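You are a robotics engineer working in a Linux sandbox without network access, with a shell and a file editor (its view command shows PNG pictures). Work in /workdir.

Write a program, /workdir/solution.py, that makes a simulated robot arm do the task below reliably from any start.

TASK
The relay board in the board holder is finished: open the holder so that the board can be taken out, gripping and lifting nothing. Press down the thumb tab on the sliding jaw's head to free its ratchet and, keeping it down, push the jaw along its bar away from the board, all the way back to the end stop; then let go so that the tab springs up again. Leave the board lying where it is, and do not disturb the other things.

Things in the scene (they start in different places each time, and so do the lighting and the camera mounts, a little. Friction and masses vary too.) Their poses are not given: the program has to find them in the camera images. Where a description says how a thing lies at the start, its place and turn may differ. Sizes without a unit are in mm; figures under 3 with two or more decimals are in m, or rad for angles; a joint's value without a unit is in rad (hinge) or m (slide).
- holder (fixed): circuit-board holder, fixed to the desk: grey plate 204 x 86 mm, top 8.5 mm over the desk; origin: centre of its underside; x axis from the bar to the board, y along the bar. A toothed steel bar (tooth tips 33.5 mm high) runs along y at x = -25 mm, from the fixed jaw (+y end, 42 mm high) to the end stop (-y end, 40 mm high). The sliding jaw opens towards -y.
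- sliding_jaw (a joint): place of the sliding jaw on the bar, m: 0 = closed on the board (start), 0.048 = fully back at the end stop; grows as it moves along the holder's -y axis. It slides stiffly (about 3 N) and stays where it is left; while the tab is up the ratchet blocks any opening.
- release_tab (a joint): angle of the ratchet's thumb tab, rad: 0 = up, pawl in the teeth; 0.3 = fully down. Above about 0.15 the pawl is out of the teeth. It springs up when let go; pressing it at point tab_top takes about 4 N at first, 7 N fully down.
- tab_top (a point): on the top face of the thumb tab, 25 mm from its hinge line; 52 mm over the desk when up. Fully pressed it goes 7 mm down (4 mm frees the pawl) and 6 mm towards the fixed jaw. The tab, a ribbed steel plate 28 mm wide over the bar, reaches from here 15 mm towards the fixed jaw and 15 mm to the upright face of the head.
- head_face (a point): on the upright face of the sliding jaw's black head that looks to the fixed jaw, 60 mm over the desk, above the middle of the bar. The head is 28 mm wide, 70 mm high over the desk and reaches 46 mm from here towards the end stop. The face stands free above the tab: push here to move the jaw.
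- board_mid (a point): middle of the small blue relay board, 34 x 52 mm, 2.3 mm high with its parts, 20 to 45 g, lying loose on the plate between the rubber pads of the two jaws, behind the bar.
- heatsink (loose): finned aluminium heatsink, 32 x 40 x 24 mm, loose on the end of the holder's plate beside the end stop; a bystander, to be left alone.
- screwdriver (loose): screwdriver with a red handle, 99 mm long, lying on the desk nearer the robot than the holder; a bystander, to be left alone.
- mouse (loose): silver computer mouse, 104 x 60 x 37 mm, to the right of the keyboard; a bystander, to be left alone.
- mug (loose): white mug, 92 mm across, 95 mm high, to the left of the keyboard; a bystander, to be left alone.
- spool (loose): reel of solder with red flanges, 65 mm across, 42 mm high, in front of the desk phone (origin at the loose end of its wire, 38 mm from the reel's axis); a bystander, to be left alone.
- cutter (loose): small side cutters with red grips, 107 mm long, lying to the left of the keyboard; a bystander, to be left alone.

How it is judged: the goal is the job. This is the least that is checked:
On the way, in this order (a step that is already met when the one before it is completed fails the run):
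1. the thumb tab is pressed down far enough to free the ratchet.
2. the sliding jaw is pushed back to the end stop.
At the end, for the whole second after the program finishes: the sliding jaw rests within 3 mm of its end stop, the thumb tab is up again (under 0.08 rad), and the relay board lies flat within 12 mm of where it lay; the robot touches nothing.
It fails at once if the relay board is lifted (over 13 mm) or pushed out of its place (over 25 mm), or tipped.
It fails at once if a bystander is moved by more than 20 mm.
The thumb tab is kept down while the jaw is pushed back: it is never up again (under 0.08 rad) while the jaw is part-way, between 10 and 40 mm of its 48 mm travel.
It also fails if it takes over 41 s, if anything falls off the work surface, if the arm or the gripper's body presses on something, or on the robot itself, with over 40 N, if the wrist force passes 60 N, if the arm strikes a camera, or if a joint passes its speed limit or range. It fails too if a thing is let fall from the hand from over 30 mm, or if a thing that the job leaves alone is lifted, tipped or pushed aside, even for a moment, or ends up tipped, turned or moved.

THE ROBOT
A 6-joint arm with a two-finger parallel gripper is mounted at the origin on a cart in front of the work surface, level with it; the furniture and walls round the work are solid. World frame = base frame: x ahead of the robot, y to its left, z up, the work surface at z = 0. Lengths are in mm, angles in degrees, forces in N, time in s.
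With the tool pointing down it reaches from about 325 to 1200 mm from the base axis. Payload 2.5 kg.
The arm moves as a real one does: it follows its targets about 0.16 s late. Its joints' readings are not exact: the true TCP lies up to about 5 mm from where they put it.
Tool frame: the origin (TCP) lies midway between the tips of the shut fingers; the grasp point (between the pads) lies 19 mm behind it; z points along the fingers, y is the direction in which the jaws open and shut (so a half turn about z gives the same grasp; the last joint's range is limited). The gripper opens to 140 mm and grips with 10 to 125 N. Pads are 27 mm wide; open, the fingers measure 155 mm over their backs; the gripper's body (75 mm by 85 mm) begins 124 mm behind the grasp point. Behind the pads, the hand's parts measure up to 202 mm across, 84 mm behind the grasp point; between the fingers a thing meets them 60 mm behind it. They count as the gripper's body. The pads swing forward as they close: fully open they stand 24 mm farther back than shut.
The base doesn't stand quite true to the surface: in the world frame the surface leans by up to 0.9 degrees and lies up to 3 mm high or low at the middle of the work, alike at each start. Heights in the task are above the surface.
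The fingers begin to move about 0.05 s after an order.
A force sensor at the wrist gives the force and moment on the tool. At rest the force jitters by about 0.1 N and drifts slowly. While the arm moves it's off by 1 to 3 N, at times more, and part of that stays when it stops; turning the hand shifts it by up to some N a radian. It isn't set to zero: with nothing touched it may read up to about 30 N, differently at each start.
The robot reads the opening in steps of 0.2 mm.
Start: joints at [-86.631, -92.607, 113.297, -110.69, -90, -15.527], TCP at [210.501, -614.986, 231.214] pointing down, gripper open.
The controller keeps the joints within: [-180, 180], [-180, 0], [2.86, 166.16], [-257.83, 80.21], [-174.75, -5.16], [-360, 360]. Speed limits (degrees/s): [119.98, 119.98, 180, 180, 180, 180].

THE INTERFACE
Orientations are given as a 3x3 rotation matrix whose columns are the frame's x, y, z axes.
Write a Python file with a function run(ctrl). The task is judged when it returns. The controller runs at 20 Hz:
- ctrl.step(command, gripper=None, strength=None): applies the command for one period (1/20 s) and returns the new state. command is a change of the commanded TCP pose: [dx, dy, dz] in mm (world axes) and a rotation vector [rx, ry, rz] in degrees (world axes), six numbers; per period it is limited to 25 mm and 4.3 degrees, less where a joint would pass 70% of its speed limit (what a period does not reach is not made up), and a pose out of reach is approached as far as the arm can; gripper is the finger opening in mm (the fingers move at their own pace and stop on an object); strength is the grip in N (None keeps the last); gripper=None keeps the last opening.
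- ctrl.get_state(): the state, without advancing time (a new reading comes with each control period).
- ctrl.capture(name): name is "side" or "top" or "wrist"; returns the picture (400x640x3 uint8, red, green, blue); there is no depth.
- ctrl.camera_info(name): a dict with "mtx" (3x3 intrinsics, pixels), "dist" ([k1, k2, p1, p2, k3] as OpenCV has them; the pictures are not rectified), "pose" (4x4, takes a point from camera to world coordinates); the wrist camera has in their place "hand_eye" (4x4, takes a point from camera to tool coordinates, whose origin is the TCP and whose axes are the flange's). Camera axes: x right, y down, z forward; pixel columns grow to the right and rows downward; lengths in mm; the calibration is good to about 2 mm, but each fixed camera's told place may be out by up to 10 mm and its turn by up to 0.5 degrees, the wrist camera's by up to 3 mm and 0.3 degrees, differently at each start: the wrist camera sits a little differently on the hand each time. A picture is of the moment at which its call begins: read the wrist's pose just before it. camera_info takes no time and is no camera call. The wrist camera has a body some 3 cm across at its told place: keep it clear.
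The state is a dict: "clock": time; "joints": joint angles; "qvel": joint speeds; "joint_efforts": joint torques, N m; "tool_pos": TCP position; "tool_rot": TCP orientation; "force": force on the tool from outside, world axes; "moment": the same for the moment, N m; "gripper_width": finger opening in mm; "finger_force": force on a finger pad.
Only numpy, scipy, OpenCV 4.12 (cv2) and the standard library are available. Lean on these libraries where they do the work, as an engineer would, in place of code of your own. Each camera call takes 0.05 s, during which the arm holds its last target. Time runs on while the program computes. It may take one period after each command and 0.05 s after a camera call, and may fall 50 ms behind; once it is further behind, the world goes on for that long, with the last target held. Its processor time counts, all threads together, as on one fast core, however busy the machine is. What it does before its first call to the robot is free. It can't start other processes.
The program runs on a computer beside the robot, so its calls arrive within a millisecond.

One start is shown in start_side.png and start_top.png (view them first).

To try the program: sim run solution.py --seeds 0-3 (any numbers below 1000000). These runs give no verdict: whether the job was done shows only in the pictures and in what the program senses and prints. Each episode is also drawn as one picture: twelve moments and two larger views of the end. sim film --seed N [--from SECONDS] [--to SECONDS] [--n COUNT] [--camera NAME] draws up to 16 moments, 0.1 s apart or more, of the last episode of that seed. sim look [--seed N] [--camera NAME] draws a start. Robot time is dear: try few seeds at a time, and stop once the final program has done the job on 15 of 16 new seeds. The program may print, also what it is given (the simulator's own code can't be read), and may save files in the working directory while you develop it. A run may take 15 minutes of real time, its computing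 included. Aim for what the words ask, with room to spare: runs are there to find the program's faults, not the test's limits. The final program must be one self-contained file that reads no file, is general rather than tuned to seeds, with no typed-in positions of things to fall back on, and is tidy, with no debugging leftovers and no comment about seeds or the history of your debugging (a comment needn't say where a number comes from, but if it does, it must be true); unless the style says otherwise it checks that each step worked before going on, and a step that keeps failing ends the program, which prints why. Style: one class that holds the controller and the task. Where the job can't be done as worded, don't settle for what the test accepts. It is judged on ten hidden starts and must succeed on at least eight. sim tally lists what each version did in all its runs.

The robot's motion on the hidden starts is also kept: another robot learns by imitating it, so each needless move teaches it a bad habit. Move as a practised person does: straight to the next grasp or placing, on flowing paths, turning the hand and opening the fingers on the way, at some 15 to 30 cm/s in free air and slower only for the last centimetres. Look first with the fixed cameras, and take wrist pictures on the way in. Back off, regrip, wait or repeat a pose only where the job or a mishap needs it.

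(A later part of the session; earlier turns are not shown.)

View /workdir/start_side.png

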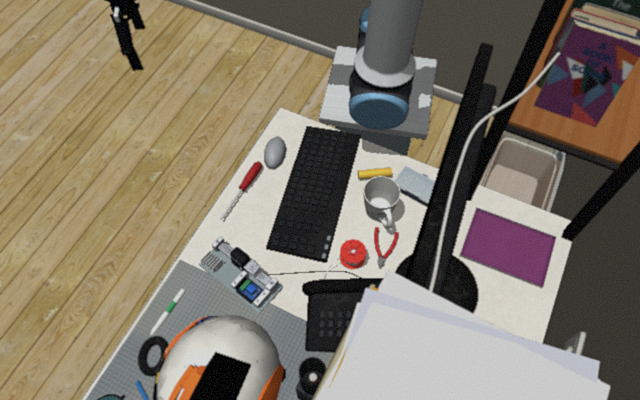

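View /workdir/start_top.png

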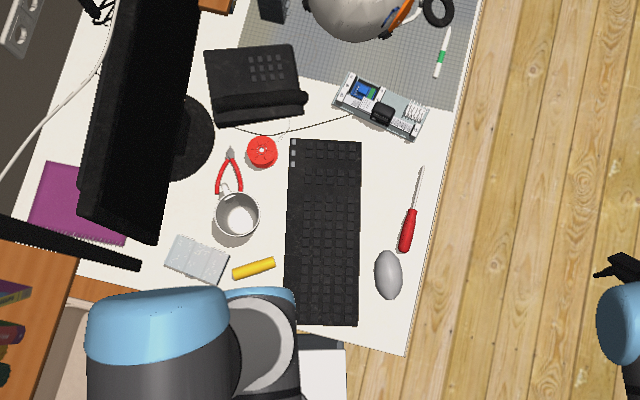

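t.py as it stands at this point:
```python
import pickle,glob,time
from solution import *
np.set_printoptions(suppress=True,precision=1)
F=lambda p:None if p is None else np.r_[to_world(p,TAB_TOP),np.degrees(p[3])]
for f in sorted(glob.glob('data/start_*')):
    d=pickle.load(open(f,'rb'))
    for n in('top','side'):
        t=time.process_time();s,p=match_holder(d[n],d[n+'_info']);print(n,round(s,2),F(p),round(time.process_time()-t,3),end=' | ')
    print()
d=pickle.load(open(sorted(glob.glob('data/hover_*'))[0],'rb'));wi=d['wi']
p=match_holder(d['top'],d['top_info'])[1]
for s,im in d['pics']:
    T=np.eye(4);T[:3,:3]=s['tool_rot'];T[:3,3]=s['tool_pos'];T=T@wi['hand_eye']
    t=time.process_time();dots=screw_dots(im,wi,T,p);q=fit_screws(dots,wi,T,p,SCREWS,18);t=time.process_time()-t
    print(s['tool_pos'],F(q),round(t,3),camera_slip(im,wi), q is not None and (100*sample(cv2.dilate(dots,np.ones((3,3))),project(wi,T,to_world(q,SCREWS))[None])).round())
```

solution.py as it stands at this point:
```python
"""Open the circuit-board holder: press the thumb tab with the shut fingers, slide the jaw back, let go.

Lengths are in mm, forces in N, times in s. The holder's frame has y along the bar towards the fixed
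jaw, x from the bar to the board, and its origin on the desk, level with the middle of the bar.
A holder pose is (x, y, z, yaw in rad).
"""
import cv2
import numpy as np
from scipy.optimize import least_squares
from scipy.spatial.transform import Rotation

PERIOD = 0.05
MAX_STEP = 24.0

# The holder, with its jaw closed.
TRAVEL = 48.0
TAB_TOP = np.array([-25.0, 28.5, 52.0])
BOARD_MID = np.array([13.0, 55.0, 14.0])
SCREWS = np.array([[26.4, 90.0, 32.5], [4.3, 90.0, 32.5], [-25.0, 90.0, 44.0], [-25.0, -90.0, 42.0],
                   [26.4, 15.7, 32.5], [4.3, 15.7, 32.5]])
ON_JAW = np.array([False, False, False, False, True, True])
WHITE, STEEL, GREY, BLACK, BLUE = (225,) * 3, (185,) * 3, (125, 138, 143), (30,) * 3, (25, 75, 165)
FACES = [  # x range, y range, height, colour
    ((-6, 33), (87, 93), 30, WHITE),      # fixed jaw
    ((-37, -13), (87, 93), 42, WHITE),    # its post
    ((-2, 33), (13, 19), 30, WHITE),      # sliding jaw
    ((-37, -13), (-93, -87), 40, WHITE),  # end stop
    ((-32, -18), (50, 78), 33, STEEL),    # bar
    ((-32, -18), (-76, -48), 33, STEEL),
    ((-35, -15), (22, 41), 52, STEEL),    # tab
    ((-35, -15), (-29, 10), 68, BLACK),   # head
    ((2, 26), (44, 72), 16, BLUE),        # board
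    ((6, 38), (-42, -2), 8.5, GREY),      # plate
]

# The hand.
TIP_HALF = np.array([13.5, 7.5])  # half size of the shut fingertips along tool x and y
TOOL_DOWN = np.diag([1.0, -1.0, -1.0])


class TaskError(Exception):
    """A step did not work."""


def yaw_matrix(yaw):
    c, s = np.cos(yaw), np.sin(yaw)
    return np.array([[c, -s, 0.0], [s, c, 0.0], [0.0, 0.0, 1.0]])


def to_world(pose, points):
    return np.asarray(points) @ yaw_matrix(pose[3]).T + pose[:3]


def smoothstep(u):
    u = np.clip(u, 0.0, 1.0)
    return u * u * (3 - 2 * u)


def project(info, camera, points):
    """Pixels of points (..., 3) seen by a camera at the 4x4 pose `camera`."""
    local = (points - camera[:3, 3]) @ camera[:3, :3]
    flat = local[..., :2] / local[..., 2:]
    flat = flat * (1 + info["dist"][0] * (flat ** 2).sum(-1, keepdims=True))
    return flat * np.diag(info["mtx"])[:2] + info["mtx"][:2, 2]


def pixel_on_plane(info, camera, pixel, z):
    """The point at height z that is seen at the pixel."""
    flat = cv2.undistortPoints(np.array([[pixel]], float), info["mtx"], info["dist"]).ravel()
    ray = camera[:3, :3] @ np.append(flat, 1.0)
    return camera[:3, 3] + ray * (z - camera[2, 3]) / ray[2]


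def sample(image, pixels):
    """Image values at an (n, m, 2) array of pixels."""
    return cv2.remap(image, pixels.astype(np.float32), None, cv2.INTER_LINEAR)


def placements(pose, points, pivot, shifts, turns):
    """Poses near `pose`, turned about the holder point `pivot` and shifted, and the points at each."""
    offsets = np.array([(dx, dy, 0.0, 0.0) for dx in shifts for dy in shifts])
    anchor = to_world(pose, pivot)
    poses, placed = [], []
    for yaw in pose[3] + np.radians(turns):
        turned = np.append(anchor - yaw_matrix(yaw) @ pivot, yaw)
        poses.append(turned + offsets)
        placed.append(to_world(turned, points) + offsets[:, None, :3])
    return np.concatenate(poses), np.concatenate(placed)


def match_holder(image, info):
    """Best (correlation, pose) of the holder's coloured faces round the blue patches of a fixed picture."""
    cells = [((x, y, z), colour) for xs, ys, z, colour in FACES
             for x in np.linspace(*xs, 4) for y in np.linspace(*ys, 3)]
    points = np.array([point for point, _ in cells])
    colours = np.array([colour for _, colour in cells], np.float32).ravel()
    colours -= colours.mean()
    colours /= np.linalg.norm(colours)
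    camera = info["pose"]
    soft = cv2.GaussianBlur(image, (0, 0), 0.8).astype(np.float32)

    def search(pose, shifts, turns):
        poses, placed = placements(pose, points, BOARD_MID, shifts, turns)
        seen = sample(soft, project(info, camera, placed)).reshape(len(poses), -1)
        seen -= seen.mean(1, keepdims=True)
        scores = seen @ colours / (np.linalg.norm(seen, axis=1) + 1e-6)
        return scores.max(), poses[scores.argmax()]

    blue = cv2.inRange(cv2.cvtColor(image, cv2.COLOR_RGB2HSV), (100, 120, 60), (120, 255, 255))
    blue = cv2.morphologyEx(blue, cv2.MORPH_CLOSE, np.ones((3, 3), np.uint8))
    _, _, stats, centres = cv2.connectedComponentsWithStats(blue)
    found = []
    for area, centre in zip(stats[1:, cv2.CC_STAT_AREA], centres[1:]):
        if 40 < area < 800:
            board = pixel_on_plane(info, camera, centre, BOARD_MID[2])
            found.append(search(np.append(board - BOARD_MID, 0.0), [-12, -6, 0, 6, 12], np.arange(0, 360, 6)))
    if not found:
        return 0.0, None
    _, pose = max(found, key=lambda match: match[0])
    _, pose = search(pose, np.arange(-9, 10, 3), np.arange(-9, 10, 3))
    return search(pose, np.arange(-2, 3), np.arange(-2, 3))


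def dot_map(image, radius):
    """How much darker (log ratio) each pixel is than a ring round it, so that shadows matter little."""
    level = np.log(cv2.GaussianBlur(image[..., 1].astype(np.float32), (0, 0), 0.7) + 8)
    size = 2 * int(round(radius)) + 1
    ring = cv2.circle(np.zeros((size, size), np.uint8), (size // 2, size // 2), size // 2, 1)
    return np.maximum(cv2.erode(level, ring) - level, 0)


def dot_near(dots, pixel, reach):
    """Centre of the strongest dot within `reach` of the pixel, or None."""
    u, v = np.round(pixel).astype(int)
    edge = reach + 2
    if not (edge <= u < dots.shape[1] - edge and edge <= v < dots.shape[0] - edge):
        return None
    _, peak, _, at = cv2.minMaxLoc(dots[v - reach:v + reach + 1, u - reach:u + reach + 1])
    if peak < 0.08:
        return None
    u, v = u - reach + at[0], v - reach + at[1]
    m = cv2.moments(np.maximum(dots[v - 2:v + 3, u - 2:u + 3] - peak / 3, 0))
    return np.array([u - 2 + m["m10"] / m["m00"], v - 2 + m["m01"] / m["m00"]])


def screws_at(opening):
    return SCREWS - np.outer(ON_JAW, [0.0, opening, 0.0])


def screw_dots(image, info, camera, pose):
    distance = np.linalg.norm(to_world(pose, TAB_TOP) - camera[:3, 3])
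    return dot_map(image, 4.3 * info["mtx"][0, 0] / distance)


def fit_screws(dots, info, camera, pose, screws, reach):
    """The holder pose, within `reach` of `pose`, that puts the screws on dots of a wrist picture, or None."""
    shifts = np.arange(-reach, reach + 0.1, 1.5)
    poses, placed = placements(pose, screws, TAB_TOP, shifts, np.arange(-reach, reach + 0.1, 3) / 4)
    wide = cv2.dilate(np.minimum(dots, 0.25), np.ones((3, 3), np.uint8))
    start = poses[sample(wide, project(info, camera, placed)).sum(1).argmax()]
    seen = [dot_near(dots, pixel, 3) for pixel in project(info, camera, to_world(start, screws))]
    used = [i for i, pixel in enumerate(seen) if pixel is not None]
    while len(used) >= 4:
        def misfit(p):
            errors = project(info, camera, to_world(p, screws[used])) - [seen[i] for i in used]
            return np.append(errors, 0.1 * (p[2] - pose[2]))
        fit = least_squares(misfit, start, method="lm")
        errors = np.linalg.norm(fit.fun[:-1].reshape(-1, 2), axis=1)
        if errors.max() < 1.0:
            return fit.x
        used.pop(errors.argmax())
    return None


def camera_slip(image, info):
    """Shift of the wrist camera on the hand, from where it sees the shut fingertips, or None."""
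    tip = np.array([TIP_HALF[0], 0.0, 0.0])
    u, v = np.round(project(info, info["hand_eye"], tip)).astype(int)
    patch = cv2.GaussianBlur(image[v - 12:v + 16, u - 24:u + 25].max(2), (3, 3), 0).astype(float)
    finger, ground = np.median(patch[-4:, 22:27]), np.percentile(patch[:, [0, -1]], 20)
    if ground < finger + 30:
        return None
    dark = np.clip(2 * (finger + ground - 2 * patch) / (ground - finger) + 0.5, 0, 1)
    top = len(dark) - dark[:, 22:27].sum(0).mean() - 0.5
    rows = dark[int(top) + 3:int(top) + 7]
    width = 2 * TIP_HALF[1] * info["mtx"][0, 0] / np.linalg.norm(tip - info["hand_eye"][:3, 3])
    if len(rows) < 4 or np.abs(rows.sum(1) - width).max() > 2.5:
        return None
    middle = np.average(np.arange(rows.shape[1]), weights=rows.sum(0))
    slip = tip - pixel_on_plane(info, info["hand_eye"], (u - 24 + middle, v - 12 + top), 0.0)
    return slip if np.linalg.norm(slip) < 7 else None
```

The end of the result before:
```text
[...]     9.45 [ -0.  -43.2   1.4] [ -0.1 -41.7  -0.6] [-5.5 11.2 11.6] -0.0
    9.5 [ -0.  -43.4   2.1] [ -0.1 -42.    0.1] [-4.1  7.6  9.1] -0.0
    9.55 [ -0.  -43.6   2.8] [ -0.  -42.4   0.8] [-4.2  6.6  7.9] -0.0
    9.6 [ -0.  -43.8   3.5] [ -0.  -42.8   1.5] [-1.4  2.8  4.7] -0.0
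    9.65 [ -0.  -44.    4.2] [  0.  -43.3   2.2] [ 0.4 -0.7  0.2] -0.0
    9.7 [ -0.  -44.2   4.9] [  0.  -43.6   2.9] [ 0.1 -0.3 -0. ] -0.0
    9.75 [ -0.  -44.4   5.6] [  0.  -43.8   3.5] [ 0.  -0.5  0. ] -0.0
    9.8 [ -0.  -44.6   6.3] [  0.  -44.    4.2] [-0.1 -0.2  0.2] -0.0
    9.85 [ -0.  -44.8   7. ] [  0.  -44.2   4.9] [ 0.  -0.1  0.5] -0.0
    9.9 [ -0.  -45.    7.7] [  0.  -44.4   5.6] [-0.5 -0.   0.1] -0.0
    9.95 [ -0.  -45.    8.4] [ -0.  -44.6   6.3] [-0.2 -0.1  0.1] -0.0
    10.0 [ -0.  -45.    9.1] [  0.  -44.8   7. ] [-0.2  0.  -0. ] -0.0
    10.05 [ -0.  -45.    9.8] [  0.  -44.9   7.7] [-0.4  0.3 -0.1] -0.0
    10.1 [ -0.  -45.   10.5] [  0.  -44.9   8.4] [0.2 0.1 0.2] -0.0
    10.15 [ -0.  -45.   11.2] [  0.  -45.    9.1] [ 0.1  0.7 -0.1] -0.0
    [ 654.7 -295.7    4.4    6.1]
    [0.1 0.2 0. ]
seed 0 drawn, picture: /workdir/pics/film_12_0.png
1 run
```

```bash
cd /workdir; sim film --seed 0 --from 4.5 --to 11 --n 6 --camera wrist
```

View /workdir/pics/film_12_0.png

```text
picture: /workdir/pics/part_0_0.png
```

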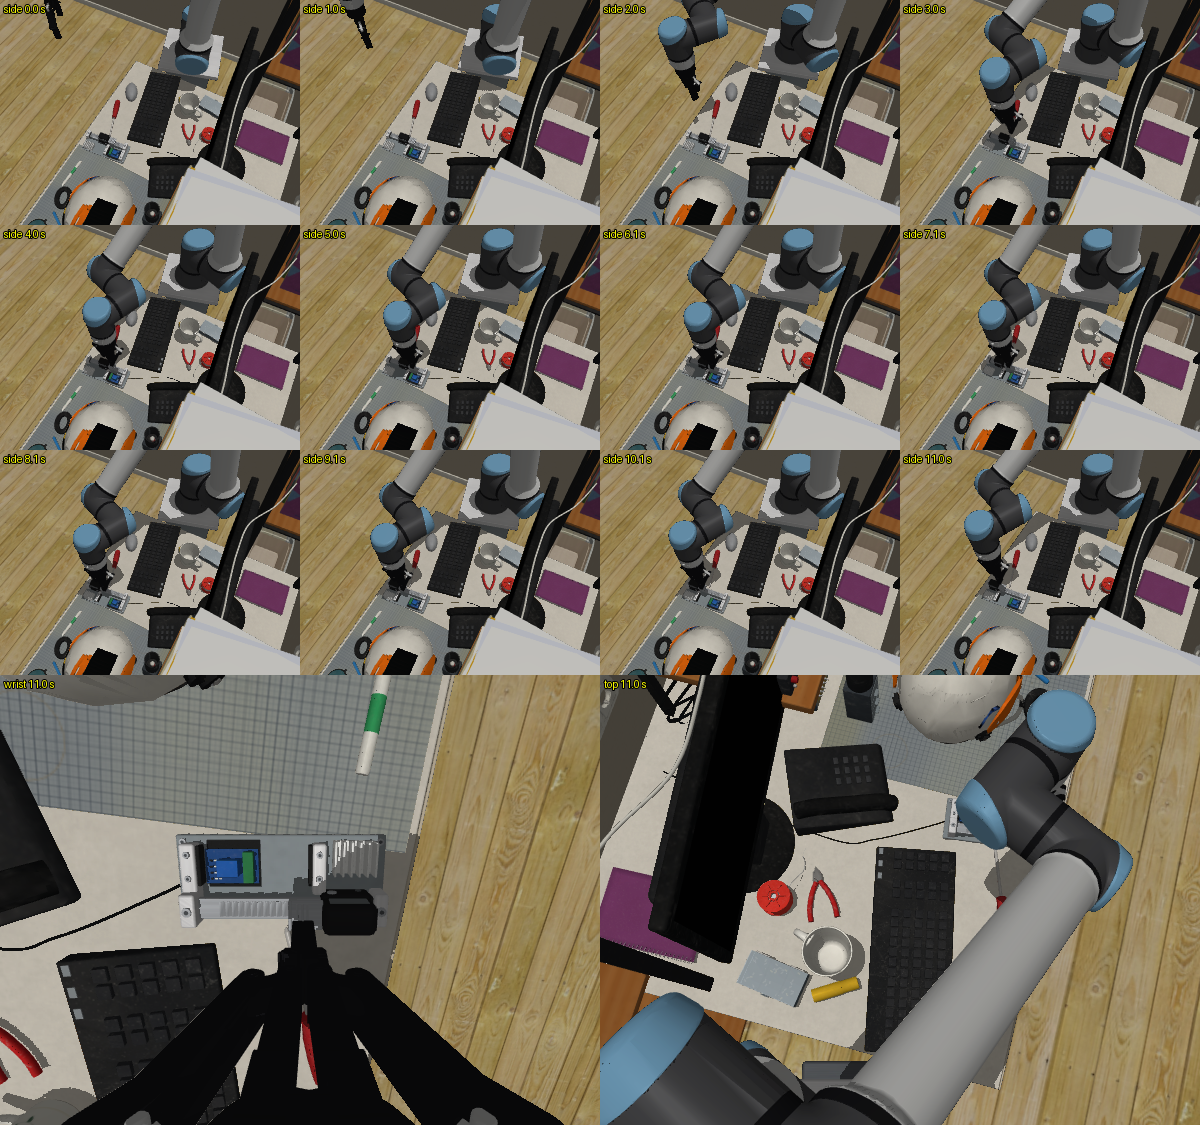

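```bash
cd /workdir; python3 - <<'E'
s=open('vis.py').read()
s=s.replace('''from scipy.optimize''','''from scipy.interpolate import BPoly
from scipy.optimize''')
s=s.replace('''PERIOD = 0.05
MAX_STEP = 24.0

''','')
s=s.replace('''TOOL_DOWN = np.diag([1.0, -1.0, -1.0])
''','''TOOL_DOWN = np.diag([1.0, -1.0, -1.0])  # in the holder's frame: the tips' long side lies across the tab
GRIP = 60.0

# Motion.
PERIOD = 0.05
MAX_STEP, MAX_TURN = 24.0, 4.0  # per period, mm and degrees
AIR_SPEED, SLIDE_SPEED, TOUCH_SPEED, CREEP_SPEED = 270.0, 70.0, 20.0, 6.0
ACCELERATION = 450.0
UP = np.array([0.0, 0.0, 1.0])
TAB_ARC = np.array([0.0, 0.75, -1.0])  # how the tab's top moves for each mm that it goes down
ENTRY = 8.0  # height over the tab from which it is felt for
PRESS_DEPTH = 6.0
TOUCH_FORCE, STOP_FORCE, JAM_FORCE, MAX_FORCE = 2.5, 6.5, 14.0, 30.0
''')
s=s.replace('''def project(''','''def timed_curve(controls, top_speed, start_speed=0.0, end_speed=0.0):
    """Points of a Bezier curve, one for each period, run through with limited speed and acceleration."""
    points = BPoly(np.array(controls)[:, None], [0, 1])(np.linspace(0, 1, 300))
    steps = np.linalg.norm(np.diff(points, axis=0), axis=1)
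    done = np.cumsum(steps) - steps / 2
    speed = np.minimum(top_speed, np.sqrt(np.minimum(start_speed ** 2 + 2 * ACCELERATION * done,
                                                     end_speed ** 2 + 2 * ACCELERATION * (steps.sum() - done))))
    times = np.append(0.0, np.cumsum(steps / speed))
    ticks = np.linspace(0, times[-1], int(np.ceil(times[-1] / PERIOD)) + 1)[1:]
    return np.column_stack([np.interp(ticks, times, column) for column in points.T])


def project(''',1)
s=s.replace('[-12, -6, 0, 6, 12], np.arange(0, 360, 6)','[-8, 0, 8], np.arange(0, 360, 6)')
s=s.replace('def fit_screws(dots, info, camera, pose, screws, reach):','def fit_screws(image, info, camera, pose, screws, reach):')
s=s.replace('''    shifts = np.arange(-reach, reach + 0.1, 1.5)
''','''    dots = screw_dots(image, info, camera, pose)
    shifts = np.arange(-reach, reach + 0.1, 1.5)
''')
s+='''

class HolderOpener:
    """Holds the controller and does the task."""

    def __init__(self, ctrl):
        self.ctrl = ctrl
        self.state = ctrl.get_state()
        self.target = self.state["tool_pos"].copy()
        self.target_rot = self.state["tool_rot"].copy()
        self.wrist = ctrl.camera_info("wrist")
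        self.slips = []        # measured shifts of the wrist camera on the hand
        self.pose = None       # of the holder
        self.located = False   # whether the wrist camera has confirmed that pose
        self.opening = 0.0     # of the sliding jaw
        self.tare = None       # force reading with nothing touched
        self.tab_height = None  # TCP height at which the fingers meet the raised tab

    def run(self):
        try:
            self.find_holder()
            for _ in range(3):
                self.approach()
                try:
                    self.press_tab()
                    self.slide_jaw()
                finally:
                    tab_rose = self.let_go()
                if self.jaw_at_stop() and tab_rose:
                    print("The holder is open.")
                    return
            raise TaskError("the jaw does not stay at the end stop with its tab up")
        except TaskError as error:
            print(f"Stopped: {error}.")

    # Moving and sensing

    def command(self, position, rotation=None):
        """Command one period towards a pose, with the fingers shut."""
        move = position - self.target
        move *= MAX_STEP / max(np.linalg.norm(move), MAX_STEP)
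        turn = np.zeros(3)
        if rotation is not None:
            turn = Rotation.from_matrix(rotation @ self.target_rot.T).as_rotvec(degrees=True)
            turn *= MAX_TURN / max(np.linalg.norm(turn), MAX_TURN)
        self.state = self.ctrl.step(np.append(move, turn), gripper=0.0, strength=GRIP)
        self.target = self.target + move
        self.target_rot = Rotation.from_rotvec(turn, degrees=True).as_matrix() @ self.target_rot

    def along(self, vector):
        """A vector of the holder's frame in world axes."""
        return yaw_matrix(self.pose[3]) @ vector

    def load(self):
        """Force on the fingers in the holder's axes."""
        return (self.state["force"] - self.tare) @ yaw_matrix(self.pose[3])

    def check_load(self):
        if np.linalg.norm(self.load()) > MAX_FORCE:
            raise TaskError("the fingers press on something hard")

    def wrist_picture(self):
        """A wrist picture and the camera's pose for it."""
        state = self.ctrl.get_state()
        image = self.ctrl.capture("wrist")
        slip = camera_slip(image, self.wrist)
        if slip is not None:
            self.slips.append(slip)
        tool = np.eye(4)
        tool[:3, :3], tool[:3, 3] = state["tool_rot"], state["tool_pos"]
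        if self.slips:
            tool[:3, 3] += state["tool_rot"] @ np.median(self.slips, axis=0)
        return image, tool @ self.wrist["hand_eye"]

    def find_holder(self):
        """Find the holder roughly with the top camera, or failing that with the side camera."""
        for name in ("top", "side") * 2:
            score, self.pose = match_holder(self.ctrl.capture(name), self.ctrl.camera_info(name))
            if score > 0.82:
                return
        raise TaskError("the fixed cameras do not show the holder")

    def refine_pose(self):
        """Correct the holder's pose from its screws in a wrist picture; returns whether they were found."""
        image, camera = self.wrist_picture()
        pose = fit_screws(image, self.wrist, camera, self.pose, screws_at(self.opening), 6 if self.located else 24)
        if pose is not None:
            self.pose, self.located = pose, True
        return pose is not None

    def entry_point(self):
        """Where the press begins. It leads to the tips' rear edge on tab_top, for a long lever."""
        return to_world(self.pose, TAB_TOP + [0.0, TIP_HALF[1] - self.opening, 0.0] - ENTRY * TAB_ARC)

    # The steps

    def approach(self):
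        """Sweep to just above the tab, shutting and turning the hand and looking on the way."""
        goal, start_rot = self.entry_point(), self.target_rot
        over = np.append(goal[:2], max(goal[2], 0.85 * self.target[2]))
        path = timed_curve([self.target, over, goal], AIR_SPEED, end_speed=TOUCH_SPEED)
        looks = [] if self.located else [190.0, 90.0]  # distances from the goal at which to take pictures
        shift = np.zeros(3)
        began = self.ctrl.get_state()["clock"]
        index = 0
        while index < len(path) - 1:
            index = min(round((self.ctrl.get_state()["clock"] - began) / PERIOD), len(path) - 1)
            shift += 0.25 * (self.entry_point() - goal - shift)
            turn = Rotation.from_matrix(self.along(TOOL_DOWN) @ start_rot.T).as_rotvec()
            share = smoothstep((index + 1) / (0.8 * len(path)))
            self.command(path[index] + shift, Rotation.from_rotvec(share * turn).as_matrix() @ start_rot)
            if looks and np.linalg.norm(self.state["tool_pos"] - goal) < looks[0]:
                distance = looks.pop(0)
                if not (self.refine_pose() and self.slips) and distance > 120:
                    looks.insert(0, distance - 35)
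                if not looks and not self.located:
                    self.search_for_screws()
                    return self.approach()
        if self.state["gripper_width"] > 2:
            raise TaskError("the fingers did not shut")

    def search_for_screws(self):
        """Look from beside the holder, where the hand's shadow falls elsewhere."""
        for view in ([-70.0, 0.0, 70.0], [-70.0, -70.0, 70.0], [-70.0, 50.0, 70.0]):
            for point in timed_curve([self.target, to_world(self.pose, TAB_TOP + view)], AIR_SPEED):
                self.command(point)
            if self.refine_pose():
                return
        raise TaskError("the wrist camera does not show the holder's screws")

    def press_tab(self):
        """Go down along the tab's arc until it is felt, and on until the pawl is well out of the teeth."""
        expected = self.pose[2] + TAB_TOP[2]
        free = [self.state["force"]]
        self.tab_height = None
        while True:
            self.tare = np.median(free[-5:], axis=0)
            floor = expected - 12 if self.tab_height is None else self.tab_height - PRESS_DEPTH
            drop = min(TOUCH_SPEED * PERIOD, self.target[2] - floor)
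            if drop < 0.01:
                break
            before = self.state["tool_pos"][2]
            self.command(self.target + drop * self.along(TAB_ARC), self.along(TOOL_DOWN))
            self.check_load()
            height = self.state["tool_pos"][2]
            if self.load()[2] < TOUCH_FORCE or height > expected + ENTRY - 1:
                free.append(self.state["force"])
                self.tab_height = None
            elif self.tab_height is None:
                self.tab_height = (before + height) / 2
        if self.tab_height is None:
            raise TaskError("the thumb tab was not felt where it was seen")

    def slide_jaw(self):
        """Keeping the tab down, push the jaw back; creep over the last bit until the end stop is felt."""
        back = self.along([0.0, -1.0, 0.0])
        stop = self.target @ back + TRAVEL - self.opening
        for _ in range(3):
            self.push(back, stop)
            if self.state["tool_pos"] @ back > stop - 4:
                return
            # Stuck short of the stop: ease off and press deeper in case the pawl still catches.
            self.command(self.target - back * ((self.target - self.state["tool_pos"]) @ back + 1) - 0.7 * UP)
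            for _ in range(5):
                self.command(self.target)
        raise TaskError("the jaw sticks before the end stop")

    def push(self, back, stop):
        """Push along `back` until the jaw resists; the TCP is expected to get to `stop` on that axis."""
        brisk = stop - 2 - self.target @ back
        if brisk > 1:
            for point in timed_curve([self.target, self.target + brisk * back], SLIDE_SPEED, end_speed=CREEP_SPEED):
                self.command(point)
                self.check_load()
                if self.load()[1] > JAM_FORCE:
                    return
        while self.target @ back < stop + 20:  # should the tips slip on the tab, they meet the head's face
            self.command(self.target + CREEP_SPEED * PERIOD * back)
            self.check_load()
            arrived = self.state["tool_pos"] @ back > stop - 2
            if self.load()[1] > (STOP_FORCE if arrived else JAM_FORCE):
                return
        raise TaskError("the end stop was not felt")

    def let_go(self):
        """Rise along the tab's arc, so as not to drag the jaw shut, and clear; returns whether the tab followed."""
        back = self.along([0.0, -1.0, 0.0])
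        start = self.target - back * max((self.target - self.state["tool_pos"]) @ back, 0.0)
        rise = -self.along(TAB_ARC) * PRESS_DEPTH
        path = [start + share * rise for share in np.linspace(0, 1, 6)[1:]]
        path += list(timed_curve([path[-1], path[-1] + 45 * UP], AIR_SPEED, start_speed=TOUCH_SPEED))
        parted = None
        for point in path + 3 * path[-1:]:
            self.command(point)
            if parted is None and self.load()[2] < TOUCH_FORCE:
                parted = self.state["tool_pos"][2]
        return None not in (parted, self.tab_height) and parted > self.tab_height - 1.5

    def jaw_at_stop(self):
        """Measure the opening from the screws of both jaws in a wrist picture."""
        image, camera = self.wrist_picture()
        dots = screw_dots(image, self.wrist, camera, self.pose)
        offsets = np.full(len(SCREWS), np.nan)
        for i, screw in enumerate(to_world(self.pose, screws_at(TRAVEL))):
            pixel = dot_near(dots, project(self.wrist, camera, screw), 7 if ON_JAW[i] else 4)
            if pixel is not None:
                offset = (pixel_on_plane(self.wrist, camera, pixel, screw[2]) - screw) @ yaw_matrix(self.pose[3])
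                if abs(offset[0]) < 2.5:
                    offsets[i] = offset[1]
        if np.isnan(offsets[ON_JAW]).all() or np.isnan(offsets[~ON_JAW]).all():
            print("The jaws' screws are not seen; the end stop was only felt.")
            self.opening = TRAVEL
        else:
            self.opening = TRAVEL - np.nanmean(offsets[ON_JAW]) + np.nanmedian(offsets[~ON_JAW])
            print(f"The jaw is seen {self.opening:.1f} mm open.")
        return self.opening > TRAVEL - 2


def run(ctrl):
    HolderOpener(ctrl).run()
'''
open('solution.py','w').write(s)
E
cat > dbg_tail.py <<'E'

import pickle,time
class Dbg(HolderOpener):
    def command(self,*a):
        import sys
        super().command(*a); s=self.state
        self.log.append((sys._getframe(1).f_code.co_name,s['clock'],self.target.copy(),s['tool_pos'],s['force']))
    def wrist_picture(self):
        r=super().wrist_picture(); self.pics.append(r+(self.pose.copy(),)); return r
    def refine_pose(self):
        p=self.pose; ok=super().refine_pose(); print(' look',round(self.state['clock'],2),ok,(to_world(self.pose,TAB_TOP)-to_world(p,TAB_TOP)).round(1),np.degrees(self.pose[3]-p[3]).round(1),len(self.slips)); return ok
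def run(ctrl):
    np.set_printoptions(suppress=True,precision=1,linewidth=150)
    o=Dbg(ctrl);o.log=[];o.pics=[];o.run()
    H=yaw_matrix(o.pose[3])
    L=[(n,t,(c-o.pose[:3])@H-TAB_TOP,(p-o.pose[:3])@H-TAB_TOP,(f-o.tare)@H) for n,t,c,p,f in o.log]
    pu=[l for l in L if l[0]=='push']
    print(' yaw %.0f z %.1f contact %.1f'%(np.degrees(o.pose[3]),o.pose[2],o.tab_height-o.pose[2]-52),'slips',np.array(o.slips).ravel(),'slideF',np.median([l[4] for l in pu],0),'max',np.max([l[4] for l in L],0),'end',pu[-1][3],'travel %.1f'%(pu[0][2][1]-pu[-1][3][1]))
    pickle.dump((L,o.pics,o.wrist),open('data/run_%d.pkl'%int(time.time()*1000),'wb'))
E
cat > show.py <<'E'
import pickle,glob,sys,numpy as np
np.set_printoptions(suppress=True,precision=1,linewidth=150)
L=pickle.load(open(sorted(glob.glob('data/run_*'))[int(sys.argv[1])],'rb'))[0]
for a,b in zip(L,L[1:]):print(b[0],round(b[1],2),b[2],b[3],b[4],round(np.linalg.norm(b[3]-a[3])/(b[1]-a[1])))
E
python3 - <<'E'
import pickle,glob,time
from solution import *
for f in sorted(glob.glob('data/start_*')):
    d=pickle.load(open(f,'rb'))
    for n in('top','side'):
        t=time.process_time();s,p=match_holder(d[n],d[n+'_info']);print(n,round(s,2),np.degrees(p[3]).round(),round(time.process_time()-t,3),end=' | ')
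    print()
E
cat solution.py dbg_tail.py > dbg.py; sim run dbg.py --seeds 2; python3 show.py -1
```

```text
top 0.96 352.0 0.023 | side 0.96 352.0 0.028 | 
top 0.94 356.0 0.018 | side 0.95 355.0 0.031 | 
top 0.92 306.0 0.02 | side 0.9 306.0 0.027 | 
top 0.95 344.0 0.023 | side 0.95 344.0 0.03 | 
top 0.91 324.0 0.02 | side 0.92 324.0 0.042 | 
top 0.94 300.0 0.022 | side 0.89 301.0 0.03 | 
top 0.89 329.0 0.021 | side 0.95 329.0 0.027 | 
top 0.92 312.0 0.022 | side 0.92 312.0 0.03 | 
top 0.94 347.0 0.021 | side 0.95 346.0 0.027 | 
top 0.94 358.0 0.023 | side 0.95 -1.0 0.029 | 
seed 2: ran (7.55 s)
  peaks (forces smoothed over 0.04 s; joint_speed as a share of its limit): {'wrist_N': 12.44, 'joint_speed': 0.21}
  printed:
     look 2.05 True [-9.1 -3.8  0.7] -0.1 1
     look 2.5 True [ 0.1 -0.3  0.9] -0.0 1
    The jaw is seen 48.3 mm open.
    The holder is open.
     yaw 306 z 1.6 contact 2.4 slips [3.2 0.6 0. ] slideF [-2.1  3.3  6.5] max [2.5 8.9 9.1] end [  0.4 -39.7  -3. ] travel 49.2
seed 2 drawn, picture: /workdir/pics/film_13_2.png
1 run
approach 0.15 [  52.3 -550.2  177.3] [  52.6 -554.1  177.6] [-0.3 -0.3 -0.8] 8
approach 0.2 [  52.  -546.6  177.1] [  52.5 -553.1  177.5] [-0.4 -0.4 -0.7] 20
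approach 0.25 [  51.5 -541.9  176.8] [  52.4 -551.3  177.4] [ 0.8 -0.4  0. ] 36
approach 0.3 [  51.  -536.1  176.4] [  52.2 -548.6  177.2] [-0.3 -0.9 -1. ] 55
approach 0.35 [  50.4 -529.2  176. ] [  51.8 -544.9  177. ] [-0.2 -1.6 -1. ] 75
approach 0.4 [  49.7 -521.2  175.4] [  51.4 -540.1  176.7] [-0.6 -1.1 -1.5] 96
approach 0.45 [  48.9 -512.1  174.8] [  50.9 -534.3  176.3] [ 0.9 -0.6 -1.5] 118
approach 0.5 [  47.9 -501.9  174.1] [  50.3 -527.3  175.8] [ 0.6 -0.8 -0.5] 139
approach 0.55 [  46.9 -490.6  173.2] [  49.7 -519.3  175.3] [-0.4  0.5  0.4] 162
approach 0.6 [  45.8 -478.2  172.2] [  48.9 -510.2  174.6] [-1.1 -1.1 -0.3] 184
approach 0.65 [  44.6 -465.   171.2] [  48.  -500.   173.9] [-2.2 -0.6 -0. ] 206
approach 0.7 [  43.4 -451.7  170. ] [  47.1 -488.7  173.1] [0.6 1.3 0.5] 226
approach 0.75 [  42.3 -438.5  168.9] [  46.1 -476.6  172.1] [ 0.9 -0.2 -0.9] 243
approach 0.8 [  41.1 -425.2  167.6] [  45.  -464.   171.1] [-0.2 -0.4  2.1] 254
approach 0.85 [  39.9 -411.9  166.4] [  43.9 -451.1  170. ] [ 0.1  0.2 -0.1] 260
approach 0.9 [  38.7 -398.7  165. ] [  42.7 -438.   168.8] [2.3 0.2 0.3] 263
approach 0.95 [  37.5 -385.4  163.6] [  41.5 -424.9  167.6] [-0.1 -0.1  0. ] 265
approach 1.0 [  36.3 -372.2  162.1] [  40.4 -411.7  166.3] [-0.5  0.9  1.3] 266
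approach 1.05 [  35.1 -359.   160.6] [  39.2 -398.4  164.9] [ 0.7 -0.2  0.2] 267
approach 1.1 [  34.  -345.7  159. ] [  38.  -385.2  163.5] [0.5 0.3 0.5] 267
approach 1.15 [  32.8 -332.5  157.3] [  36.8 -372.   162.1] [ 0.6 -0.6  1.8] 267
approach 1.2 [  31.6 -319.3  155.6] [  35.7 -358.8  160.5] [-0.5 -1.3 -0.5] 267
approach 1.25 [  30.4 -306.1  153.8] [  34.5 -345.6  158.9] [ 0.6 -0.4 -1.4] 267
approach 1.3 [  29.2 -292.9  151.8] [  33.3 -332.4  157.2] [ 2.2 -0.8 -1. ] 267
approach 1.35 [  28.  -279.7  149.8] [  32.1 -319.2  155.5] [-0.7 -1.6 -2.4] 267
approach 1.4 [  26.9 -266.6  147.7] [  30.9 -306.   153.7] [ 2.5  0.2 -2.7] 267
approach 1.45 [  25.7 -253.5  145.5] [  29.8 -292.8  151.7] [-0.3  1.  -2.6] 267
approach 1.5 [  24.5 -240.3  143.2] [  28.6 -279.7  149.7] [ 1.4  0.5 -1.7] 267
approach 1.55 [  23.3 -227.2  140.7] [  27.4 -266.5  147.6] [-0.5  1.2 -1.8] 267
approach 1.6 [  22.2 -214.2  138.2] [  26.2 -253.4  145.4] [-1.2  1.6 -1. ] 267
approach 1.65 [  21.  -201.1  135.4] [  25.1 -240.3  143. ] [-0.6  0.1 -0.6] 267
approach 1.7 [  19.8 -188.1  132.6] [  23.9 -227.2  140.6] [ 1.   0.1 -1.6] 267
approach 1.75 [  18.7 -175.1  129.5] [  22.7 -214.2  137.9] [ 1.  -0.7 -0.9] 268
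approach 1.8 [  17.5 -162.2  126.3] [  21.6 -201.1  135.2] [-0.5  0.1 -0.8] 267
approach 1.85 [  16.4 -149.3  122.9] [  20.4 -188.1  132.4] [-0.1  0.8 -1.2] 267
approach 1.9 [  15.2 -136.5  119.3] [  19.3 -175.2  129.3] [-0.  -1.   2.5] 267
approach 1.95 [  14.1 -123.7  115.4] [  18.1 -162.2  126.1] [-1.8 -1.5 -0.3] 268
approach 2.0 [  12.9 -111.1  111.3] [  16.9 -149.4  122.7] [-2.8 -0.5 -0.6] 267
approach 2.05 [ 11.8 -98.5 106.9] [  15.8 -136.6  119. ] [1.1 0.  0.1] 267
approach 2.15 [  9.1 -76.7  97.3] [  13.5 -113.5  111.7] [-0.3 -0.7 -0.8] 243
approach 2.2 [  7.5 -65.9  91.6] [  12.6 -102.8  107.9] [-1.4  0.2 -0.7] 228
approach 2.25 [  6.1 -55.4  85.5] [ 11.3 -90.6 102.9] [-0.1 -1.3  0.5] 265
approach 2.3 [  4.9 -45.   78.8] [  9.8 -78.6  97.3] [ 0.9  1.9 -0.1] 266
approach 2.35 [  3.7 -34.7  71.3] [  8.3 -67.2  91.3] [-1.   1.4  0.3] 260
approach 2.4 [  2.7 -25.5  63.4] [  6.9 -56.2  84.9] [-2.  -0.5  0.4] 256
approach 2.45 [  1.9 -17.7  55.4] [  5.6 -45.7  78. ] [-0.6 -0.1 -0.3] 252
approach 2.5 [  1.2 -11.4  47.5] [  4.5 -36.   70.7] [ 0.1  0.8 -0.2] 244
approach 2.6 [ 0.4 -2.9 32.6] [  2.4 -20.8  56.5] [-0.5  1.  -0.1] 209
approach 2.65 [ 0.2 -0.7 26.1] [  2.  -15.   49.9] [-0.4  1.  -0.1] 176
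approach 2.7 [ 0.1  0.6 20.5] [ 1.5 -9.7 42.1] [-0.1  0.5 -0.9] 188
approach 2.75 [ 0.   1.3 15.7] [ 0.9 -5.7 34.5] [-1.3  1.7 -2.4] 173
approach 2.8 [-0.   1.6 12.1] [ 0.5 -2.9 27.7] [-0.4  0.2 -2.7] 147
approach 2.85 [-0.   1.7  9.4] [ 0.2 -1.  22.1] [-1.2  0.4 -1.2] 119
approach 2.9 [-0.   1.6  7.9] [ 0.   0.1 17.3] [-1.6  0.6 -1.5] 98
press_tab 2.95 [-0.   2.4  6.9] [-0.1  0.8 13.6] [ 0.1  0.1 -0.9] 75
press_tab 3.0 [-0.   3.1  5.9] [-0.1  1.3 10.9] [ 0.4  0.3 -0.5] 55
press_tab 3.05 [-0.   3.9  4.9] [-0.1  1.9  8.9] [ 0.7 -0.2 -0.4] 41
press_tab 3.1 [-0.   4.6  3.9] [-0.1  2.5  7.4] [-0.   0.5 -0.7] 33
press_tab 3.15 [-0.   5.4  2.9] [-0.1  3.2  6.2] [0.4 0.6 0.1] 29
press_tab 3.2 [-0.   6.1  1.9] [-0.   3.9  5. ] [ 0.1 -0.1  0. ] 27
press_tab 3.25 [-0.   6.9  0.9] [-0.   4.6  3.9] [-0.   0.  -0.2] 26
press_tab 3.3 [-0.   7.6 -0.1] [-0.   5.4  2.9] [ 0.3 -1.   1.8] 25
press_tab 3.35 [-0.   8.4 -1.1] [0.1 6.1 2. ] [-0.4 -0.9  3.2] 24
press_tab 3.4 [-0.   9.1 -2.1] [0.1 6.8 1. ] [-1.1 -1.3  3. ] 24
press_tab 3.45 [-0.   9.9 -3.1] [ 0.1  7.5 -0. ] [-1.6 -1.9  3. ] 24
press_tab 3.5 [-0.  10.2 -3.6] [ 0.1  8.3 -1. ] [-0.8 -2.1  3.7] 25
push 3.55 [-0.   9.5 -3.6] [ 0.1  8.9 -1.9] [-0.4 -1.6  3.5] 22
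push 3.6 [-0.   7.6 -3.6] [ 0.1  9.2 -2.5] [-0.7 -1.7  4.2] 14
push 3.65 [-0.   4.7 -3.6] [ 0.2  9.  -2.8] [-0.8  1.3  5.4] 8
push 3.7 [-0.   1.3 -3.6] [ 0.3  8.2 -2.9] [-1.8  3.7  6.9] 15
push 3.75 [-0.  -2.2 -3.6] [ 0.3  6.5 -3. ] [-2.8  3.5  7. ] 36
push 3.8 [-0.  -5.7 -3.6] [ 0.3  4.  -3. ] [-2.9  4.1  7.5] 50
push 3.85 [-0.  -9.1 -3.6] [ 0.3  1.  -3. ] [-2.8  3.2  7.9] 59
push 3.9 [ -0.  -12.6  -3.6] [ 0.3 -2.2 -3.1] [-3.   3.5  7. ] 64
push 3.95 [ -0.  -16.   -3.6] [ 0.3 -5.5 -3.1] [-2.3  4.2  6.8] 66
push 4.0 [ -0.  -19.5  -3.6] [ 0.3 -8.9 -3.1] [-2.8  4.6  6.3] 68
push 4.05 [ -0.  -23.   -3.6] [  0.3 -12.3  -3.1] [-0.7  4.4  5.5] 68
push 4.1 [ -0.  -26.4  -3.6] [  0.3 -15.7  -3.1] [-1.9  3.4  6.4] 69
push 4.15 [ -0.  -29.9  -3.6] [  0.3 -19.2  -3.1] [-3.   2.6  6.7] 69
push 4.2 [ -0.  -32.9  -3.6] [  0.3 -22.6  -3.1] [-2.9  3.2  6.9] 69
push 4.25 [ -0.  -34.9  -3.6] [  0.3 -26.   -3.1] [-2.2  3.7  6.7] 67
push 4.3 [ -0.  -35.8  -3.6] [  0.3 -29.   -3.1] [-2.1  3.6  6.3] 61
push 4.35 [ -0.  -36.1  -3.6] [  0.3 -31.5  -3.1] [-2.3  2.6  5.9] 49
push 4.4 [ -0.  -36.4  -3.6] [  0.3 -33.2  -3.1] [-2.1  2.6  6.3] 35
push 4.45 [ -0.  -36.7  -3.6] [  0.3 -34.4  -3.1] [-2.5  3.4  6.5] 23
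push 4.5 [ -0.  -37.   -3.6] [  0.3 -35.2  -3.1] [-2.8  3.1  6.9] 16
push 4.55 [ -0.  -37.3  -3.6] [  0.3 -35.8  -3.1] [-2.3  3.2  6.5] 11
push 4.6 [ -0.  -37.6  -3.6] [  0.3 -36.2  -3.1] [-2.1  3.3  6.7] 9
push 4.65 [ -0.  -37.9  -3.6] [  0.3 -36.6  -3.1] [-1.8  3.1  6.7] 7
push 4.7 [ -0.  -38.2  -3.6] [  0.3 -36.9  -3.1] [-1.7  3.   6.8] 7
push 4.75 [ -0.  -38.5  -3.6] [  0.3 -37.2  -3.1] [-1.8  3.4  6.5] 6
push 4.8 [ -0.  -38.8  -3.6] [  0.3 -37.5  -3.1] [-1.9  3.5  6.2] 6
push 4.85 [ -0.  -39.1  -3.6] [  0.3 -37.9  -3.1] [-2.   3.5  6.2] 6
push 4.9 [ -0.  -39.4  -3.6] [  0.3 -38.2  -3.1] [-1.7  3.2  6.3] 6
push 4.95 [ -0.  -39.7  -3.6] [  0.3 -38.5  -3.1] [-1.8  3.2  6.2] 6
push 5.0 [ -0.  -40.   -3.6] [  0.3 -38.8  -3.1] [-1.9  3.   5.7] 6
push 5.05 [ -0.  -40.3  -3.6] [  0.3 -39.1  -3.1] [-2.1  3.1  6.1] 6
push 5.1 [ -0.  -40.6  -3.6] [  0.3 -39.3  -3.1] [-1.6  4.4  6.3] 6
push 5.15 [ -0.  -40.9  -3.6] [  0.4 -39.5  -3. ] [-2.4  5.7  7.5] 4
push 5.2 [ -0.  -41.2  -3.6] [  0.4 -39.7  -3. ] [-2.9  7.6  8.1] 4
let_go 5.25 [ -0.  -40.6  -2.4] [  0.4 -39.8  -2.9] [-3.3  8.9  9.1] 3
let_go 5.3 [ -0.  -41.5  -1.2] [  0.4 -39.9  -2.7] [-3.3  8.4  8.2] 5
let_go 5.35 [ -0.  -42.4   0. ] [  0.3 -40.1  -2.1] [-3.3  7.4  7.9] 12
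let_go 5.4 [ -0.  -43.3   1.2] [  0.3 -40.6  -1.3] [-3.9  7.3  8. ] 19
let_go 5.45 [ -0.  -44.2   2.4] [  0.3 -41.2  -0.3] [-3.3  6.9  7.9] 23
let_go 5.5 [ -0.  -44.2   3.9] [  0.3 -41.9   0.8] [-3.8  6.3  7.9] 26
let_go 5.55 [ -0.  -44.2   6.5] [  0.3 -42.6   2. ] [-3.2  5.2  6.7] 27
let_go 5.6 [ -0.  -44.2  10.1] [  0.2 -43.3   3.3] [-0.8  0.5 -0.4] 31
let_go 5.65 [ -0.  -44.2  14.8] [ -0.  -43.8   5.1] [-0.6  0.3 -1.4] 38
let_go 5.7 [ -0.  -44.2  20.6] [ -0.1 -44.    7.9] [ 0.2  0.8 -1. ] 55
let_go 5.75 [ -0.  -44.2  27.3] [ -0.2 -44.1  11.6] [ 0.6  0.6 -1.2] 75
let_go 5.8 [ -0.  -44.2  33.3] [ -0.2 -44.2  16.3] [ 0.1  0.8 -1.3] 94
let_go 5.85 [ -0.  -44.2  38.2] [ -0.1 -44.2  21.8] [ 0.3 -0.6 -0.3] 109
let_go 5.9 [ -0.  -44.2  42.1] [  0.  -44.2  27.3] [1.3 0.1 0.1] 112
let_go 5.95 [ -0.  -44.2  45. ] [  0.1 -44.1  32.6] [-0.1 -0.1 -0.7] 105
let_go 6.0 [ -0.  -44.2  46.7] [  0.2 -44.1  37.1] [ 0.1 -0.1 -0.1] 91
let_go 6.05 [ -0.  -44.2  47.4] [  0.2 -44.1  40.8] [-1.  -0.2  1.2] 74
let_go 6.1 [ -0.  -44.2  47.4] [  0.2 -44.1  43.5] [-0.5  0.2 -0.2] 54
let_go 6.15 [ -0.  -44.2  47.4] [  0.2 -44.1  45.3] [-0.6  0.7 -0.1] 36
let_go 6.2 [ -0.  -44.2  47.4] [  0.2 -44.1  46.3] [-0.1  0.8 -0.4] 20
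```

```bash
cd /workdir; cat solution.py > probe3.py; cat >> probe3.py <<'E'

def run(ctrl):
    np.set_printoptions(suppress=True,precision=1,linewidth=150)
    o=HolderOpener(ctrl);o.find_holder();o.approach();H=yaw_matrix(o.pose[3])
    def goto(p,n=10):
        a=o.target.copy();b=to_world(o.pose,TAB_TOP+p)
        for i in range(n+4):o.command(a+(b-a)*smoothstep((i+1)/n))
    for y0,k in((7.5,.6),(3.5,.6)):
        goto([0,y0-4*k,4]);o.tare=o.state['force'];print('y0',y0)
        for i in range(45):
            o.command(o.target+H@[0,k*.4,-.4]);print((o.target-o.pose[:3])@H-TAB_TOP,(o.state['tool_pos']-o.pose[:3])@H-TAB_TOP,o.load())
            if o.load()[2]>13:break
        goto([0,y0-4*k,5])
E
sim run probe3.py --seeds 2
```

```text
seed 2: ran (9.65 s)
  peaks (forces smoothed over 0.04 s; joint_speed as a share of its limit): {'wrist_N': 28.65, 'joint_speed': 0.21}
  printed:
    y0 7.5
    [0.  5.3 3.6] [-0.   5.   4.1] [ 0.1 -0.1 -0. ]
    [0.  5.6 3.2] [0.  5.1 4. ] [ 0.2 -0.1  0.1]
    [0.  5.8 2.8] [0.  5.3 3.8] [-0.2 -0.2  0.2]
    [0.  6.1 2.4] [0.  5.4 3.5] [-0.3  0.1  0.5]
    [0.  6.3 2. ] [0.  5.6 3.1] [-0.5 -0.2  0.6]
    [0.  6.5 1.6] [0.  5.8 2.8] [-1.2 -1.1  2.6]
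    [0.  6.8 1.2] [0.1 6.  2.5] [-1.4 -0.7  3. ]
    [0.  7.  0.8] [0.1 6.3 2.1] [-1.6 -0.4  3. ]
    [0.  7.3 0.4] [0.1 6.5 1.7] [-0.9 -0.4  2.9]
    [0.  7.5 0. ] [0.1 6.8 1.4] [-1.3 -0.6  3.5]
    [ 0.   7.7 -0.4] [0.1 7.  1. ] [-1.9 -0.8  3.9]
    [ 0.   8.  -0.8] [0.1 7.3 0.6] [-2.  -0.7  4.1]
    [ 0.   8.2 -1.2] [0.1 7.5 0.2] [-1.9 -0.4  4.2]
    [-0.   8.5 -1.6] [ 0.1  7.8 -0.2] [-1.8 -0.2  4.1]
    [-0.   8.7 -2. ] [ 0.1  8.  -0.6] [-2.  -0.5  4.1]
    [-0.   8.9 -2.4] [ 0.1  8.3 -1. ] [-2.  -0.5  4.4]
    [-0.   9.2 -2.8] [ 0.1  8.5 -1.4] [-2.2 -0.2  4.6]
    [-0.   9.4 -3.2] [ 0.1  8.7 -1.8] [-2.7 -0.6  5. ]
    [-0.   9.7 -3.6] [ 0.1  9.  -2.2] [-2.3 -0.8  4.7]
    [-0.   9.9 -4. ] [ 0.2  9.2 -2.6] [-2.1 -1.   4.9]
    [-0.  10.1 -4.4] [ 0.1  9.4 -3. ] [-1.8 -1.5  4.9]
    [-0.  10.4 -4.8] [ 0.1  9.6 -3.4] [-1.7 -1.9  5.1]
    [-0.  10.6 -5.2] [ 0.1  9.8 -3.8] [-1.8 -1.8  4.6]
    [-0.  10.9 -5.6] [ 0.1 10.1 -4.2] [-1.9 -2.   4.3]
    [-0.  11.1 -6. ] [ 0.1 10.3 -4.6] [-1.8 -2.   4.5]
    [-0.  11.3 -6.4] [ 0.2 10.5 -5. ] [-1.5 -2.4  4.7]
    [-0.  11.6 -6.8] [ 0.3 10.7 -5.3] [-3.3 -5.1 10.4]
    [-0.  11.8 -7.2] [ 0.4 10.9 -5.5] [-6.3 -8.2 16.3]
    y0 3.5
    [-0.   1.3  3.6] [0.  1.1 4. ] [-0.   0.2  0.3]
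    [-0.   1.6  3.2] [-0.   1.2  3.9] [ 0.  -0.   0.1]
    [-0.   1.8  2.8] [-0.   1.3  3.8] [0.1 0.3 0.1]
    [-0.   2.1  2.4] [-0.   1.5  3.5] [ 0.1 -0.4  0. ]
    [-0.   2.3  2. ] [0.  1.6 3.1] [-0.2 -0.2 -0.3]
    [-0.   2.5  1.6] [0.1 1.8 2.8] [-1.2 -0.7  2.6]
    [-0.   2.8  1.2] [0.1 2.1 2.5] [-1.6 -0.1  3.6]
    [-0.   3.   0.8] [0.1 2.3 2.2] [-1.7  0.3  4.1]
    [-0.   3.3  0.4] [0.1 2.6 1.8] [-1.9  0.2  4.9]
    [-0.   3.5  0. ] [0.1 2.9 1.4] [-2.4  0.2  5.4]
    [-0.   3.7 -0.4] [0.1 3.1 1.1] [-2.6  0.5  5.6]
    [-0.   4.  -0.8] [0.2 3.4 0.7] [-2.5  0.8  6. ]
    [-0.   4.2 -1.2] [0.1 3.7 0.3] [-3.1  0.8  6.3]
    [-0.   4.5 -1.6] [ 0.2  3.9 -0.1] [-3.1  0.8  6.7]
    [-0.   4.7 -2. ] [ 0.2  4.2 -0.5] [-3.   1.3  7. ]
    [-0.   4.9 -2.4] [ 0.2  4.4 -0.8] [-3.3  1.   7.1]
    [-0.   5.2 -2.8] [ 0.2  4.7 -1.2] [-3.5  0.7  7.3]
    [-0.   5.4 -3.2] [ 0.2  4.9 -1.6] [-3.4  1.   7.6]
    [-0.   5.7 -3.6] [ 0.2  5.2 -2. ] [-4.1  0.7  7.2]
    [-0.   5.9 -4. ] [ 0.2  5.4 -2.4] [-3.8  1.   7.3]
    [-0.   6.1 -4.4] [ 0.2  5.7 -2.8] [-3.5  0.9  7.5]
    [-0.   6.4 -4.8] [ 0.2  5.9 -3.2] [-3.7  0.9  7.3]
    [-0.   6.6 -5.2] [ 0.2  6.1 -3.6] [-3.4  0.6  7.6]
    [-0.   6.9 -5.6] [ 0.2  6.3 -4. ] [-3.8 -0.2  9.9]
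    [-0.   7.1 -6. ] [ 0.3  6.5 -4.3] [-7.2 -3.5 17.4]
seed 2 drawn, picture: /workdir/pics/film_14_2.png
1 run
```

```bash
cd /workdir; python3 - <<'E'
s=open('solution.py').read()
def r(a,b):
    global s
    assert s.count(a)==1,a
    s=s.replace(a,b)
r('''TAB_ARC = np.array([0.0, 0.75, -1.0])  # how the tab's top moves for each mm that it goes down
''','''TAB_ARC = np.array([0.0, 0.55, -1.0])  # pressing follows the tab's top towards the fixed jaw
RELEASE_ARC = np.array([0.0, -0.75, 1.0])  # rising leans a little more, which holds the jaw at the stop
''')
r('PRESS_DEPTH = 6.0','PRESS_DEPTH = 6.5')
r('TOUCH_FORCE, STOP_FORCE, JAM_FORCE, MAX_FORCE = 2.5, 6.5, 14.0, 30.0','FREE_FORCE, TOUCH_FORCE, STOP_FORCE, JAM_FORCE, MAX_FORCE = 1.5, 2.2, 6.5, 11.0, 35.0')
r('''            if self.load()[2] < TOUCH_FORCE or height > expected + ENTRY - 1:''','''            threshold = TOUCH_FORCE if self.tab_height is None else FREE_FORCE
            if self.load()[2] < threshold or height > expected + ENTRY:''')
r('-self.along(TAB_ARC) * PRESS_DEPTH','self.along(RELEASE_ARC) * PRESS_DEPTH')
r('brisk = stop - 2 -','brisk = stop - 0.5 -')
r('270.0, 70.0, 20.0, 6.0','270.0, 70.0, 20.0, 7.0')
r('''[[26.4, 90.0, 32.5], [4.3, 90.0, 32.5], [-25.0, 90.0, 44.0], [-25.0, -90.0, 42.0],
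                   [26.4, 15.7, 32.5], [4.3, 15.7, 32.5]]''','''[[26.4, 90.0, 31.0], [4.3, 90.0, 31.0], [-25.0, 90.0, 42.5], [-25.0, -90.0, 40.5],
                   [26.4, 15.7, 31.0], [4.3, 15.7, 31.0]]''')
open('solution.py','w').write(s)
E
cat solution.py dbg_tail.py > dbg.py; sim run dbg.py --seeds 10-15
```

```text
seed 10: ran (7.45 s)
  peaks (forces smoothed over 0.04 s; joint_speed as a share of its limit): {'wrist_N': 13.28, 'joint_speed': 0.21}
  printed:
     look 2.3 True [ 0.6 -5.8  2.9] 0.7 1
     look 2.7 True [-0.1 -0.5 -0.2] -0.0 1
    The jaw is seen 48.4 mm open.
    The holder is open.
     yaw 314 z 2.7 contact 1.6 slips [1.7 3.3 0. ] slideF [-3.6  2.5  6.6] max [1.9 8.4 9.1] end [  0.  -38.7  -4.5] travel 48.3
seed 11: ran (8.6 s)
  peaks (forces smoothed over 0.04 s; joint_speed as a share of its limit): {'wrist_N': 12.87, 'joint_speed': 0.21}
  printed:
     look 1.95 False [0. 0. 0.] 0.0 1
     look 2.1 False [0. 0. 0.] 0.0 2
     look 2.25 False [0. 0. 0.] 0.0 2
     look 2.4 False [0. 0. 0.] 0.0 2
     look 3.3 True [12.2 -3.2  3.4] 0.4 2
    The jaw is seen 47.9 mm open.
    The holder is open.
     yaw 301 z 3.4 contact 1.5 slips [ 3.2 -0.1  0.   2.7 -0.1  0. ] slideF [-2.6  2.7  6.4] max [3.6 8.5 9. ] end [  0.1 -38.7  -4.6] travel 48.3
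seed 12: ran (7.5 s)
  peaks (forces smoothed over 0.04 s; joint_speed as a share of its limit): {'wrist_N': 13.83, 'joint_speed': 0.21}
  printed:
     look 2.15 True [ 1.5 -8.1  6.4] 0.4 1
     look 2.6 True [-0.1 -0.3 -0.3] 0.1 1
    The jaw is seen 48.4 mm open.
    The holder is open.
     yaw 309 z 6.1 contact -1.5 slips [0.2 1.8 0. ] slideF [-3.1  3.2  5.8] max [ 3.3 10.   8.9] end [  0.  -37.3  -7.6] travel 48.6
seed 13: ran (7.4 s)
  peaks (forces smoothed over 0.04 s; joint_speed as a share of its limit): {'wrist_N': 13.35, 'joint_speed': 0.21}
  printed:
     look 2.15 True [-8.9 -8.1  5. ] 0.1 1
     look 2.6 True [-0.  -0.1  0.5] 0.0 1
    The jaw is seen 48.4 mm open.
    The holder is open.
     yaw 322 z 5.6 contact -0.6 slips [ 1.3 -0.8  0. ] slideF [-2.8  2.6  5.7] max [3.2 9.6 8.9] end [  0.2 -37.5  -6.8] travel 48.4
seed 14: ran (7.4 s)
  peaks (forces smoothed over 0.04 s; joint_speed as a share of its limit): {'wrist_N': 15.5, 'joint_speed': 0.22}
  printed:
     look 2.2 True [  2.8 -16.7   4.9] -0.1 1
     look 2.65 True [-0.6  0.1  0.1] -0.1 2
    The jaw is seen 48.0 mm open.
    The holder is open.
     yaw 355 z 5.1 contact -0.6 slips [2.5 0.9 0.  1.8 0.6 0. ] slideF [-3.7  3.1  5.9] max [ 2.  10.7  9.8] end [ -0.  -37.3  -6.9] travel 48.1
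seed 15: ran (8.9 s)
  peaks (forces smoothed over 0.04 s; joint_speed as a share of its limit): {'wrist_N': 12.67, 'joint_speed': 0.21}
  printed:
     look 2.1 False [0. 0. 0.] 0.0 1
     look 2.25 False [0. 0. 0.] 0.0 2
     look 2.4 False [0. 0. 0.] 0.0 2
     look 2.55 False [0. 0. 0.] 0.0 2
     look 3.45 True [ 0.2 -7.5  6. ] 0.1 2
    The jaw is seen 48.6 mm open.
    The holder is open.
     yaw 302 z 6.0 contact -1.5 slips [1.1 4.1 0.  0.9 4.2 0. ] slideF [-3.2  2.2  6.2] max [2.3 8.6 8.7] end [  0.2 -37.4  -7.5] travel 48.6
seed 10 drawn, picture: /workdir/pics/film_20_10.png
seed 11 drawn, picture: /workdir/pics/film_20_11.png
seed 12 drawn, picture: /workdir/pics/film_20_12.png
seed 13 drawn, picture: /workdir/pics/film_20_13.png
seed 14 drawn, picture: /workdir/pics/film_20_14.png
seed 15 drawn, picture: /workdir/pics/film_20_15.png
6 run
```

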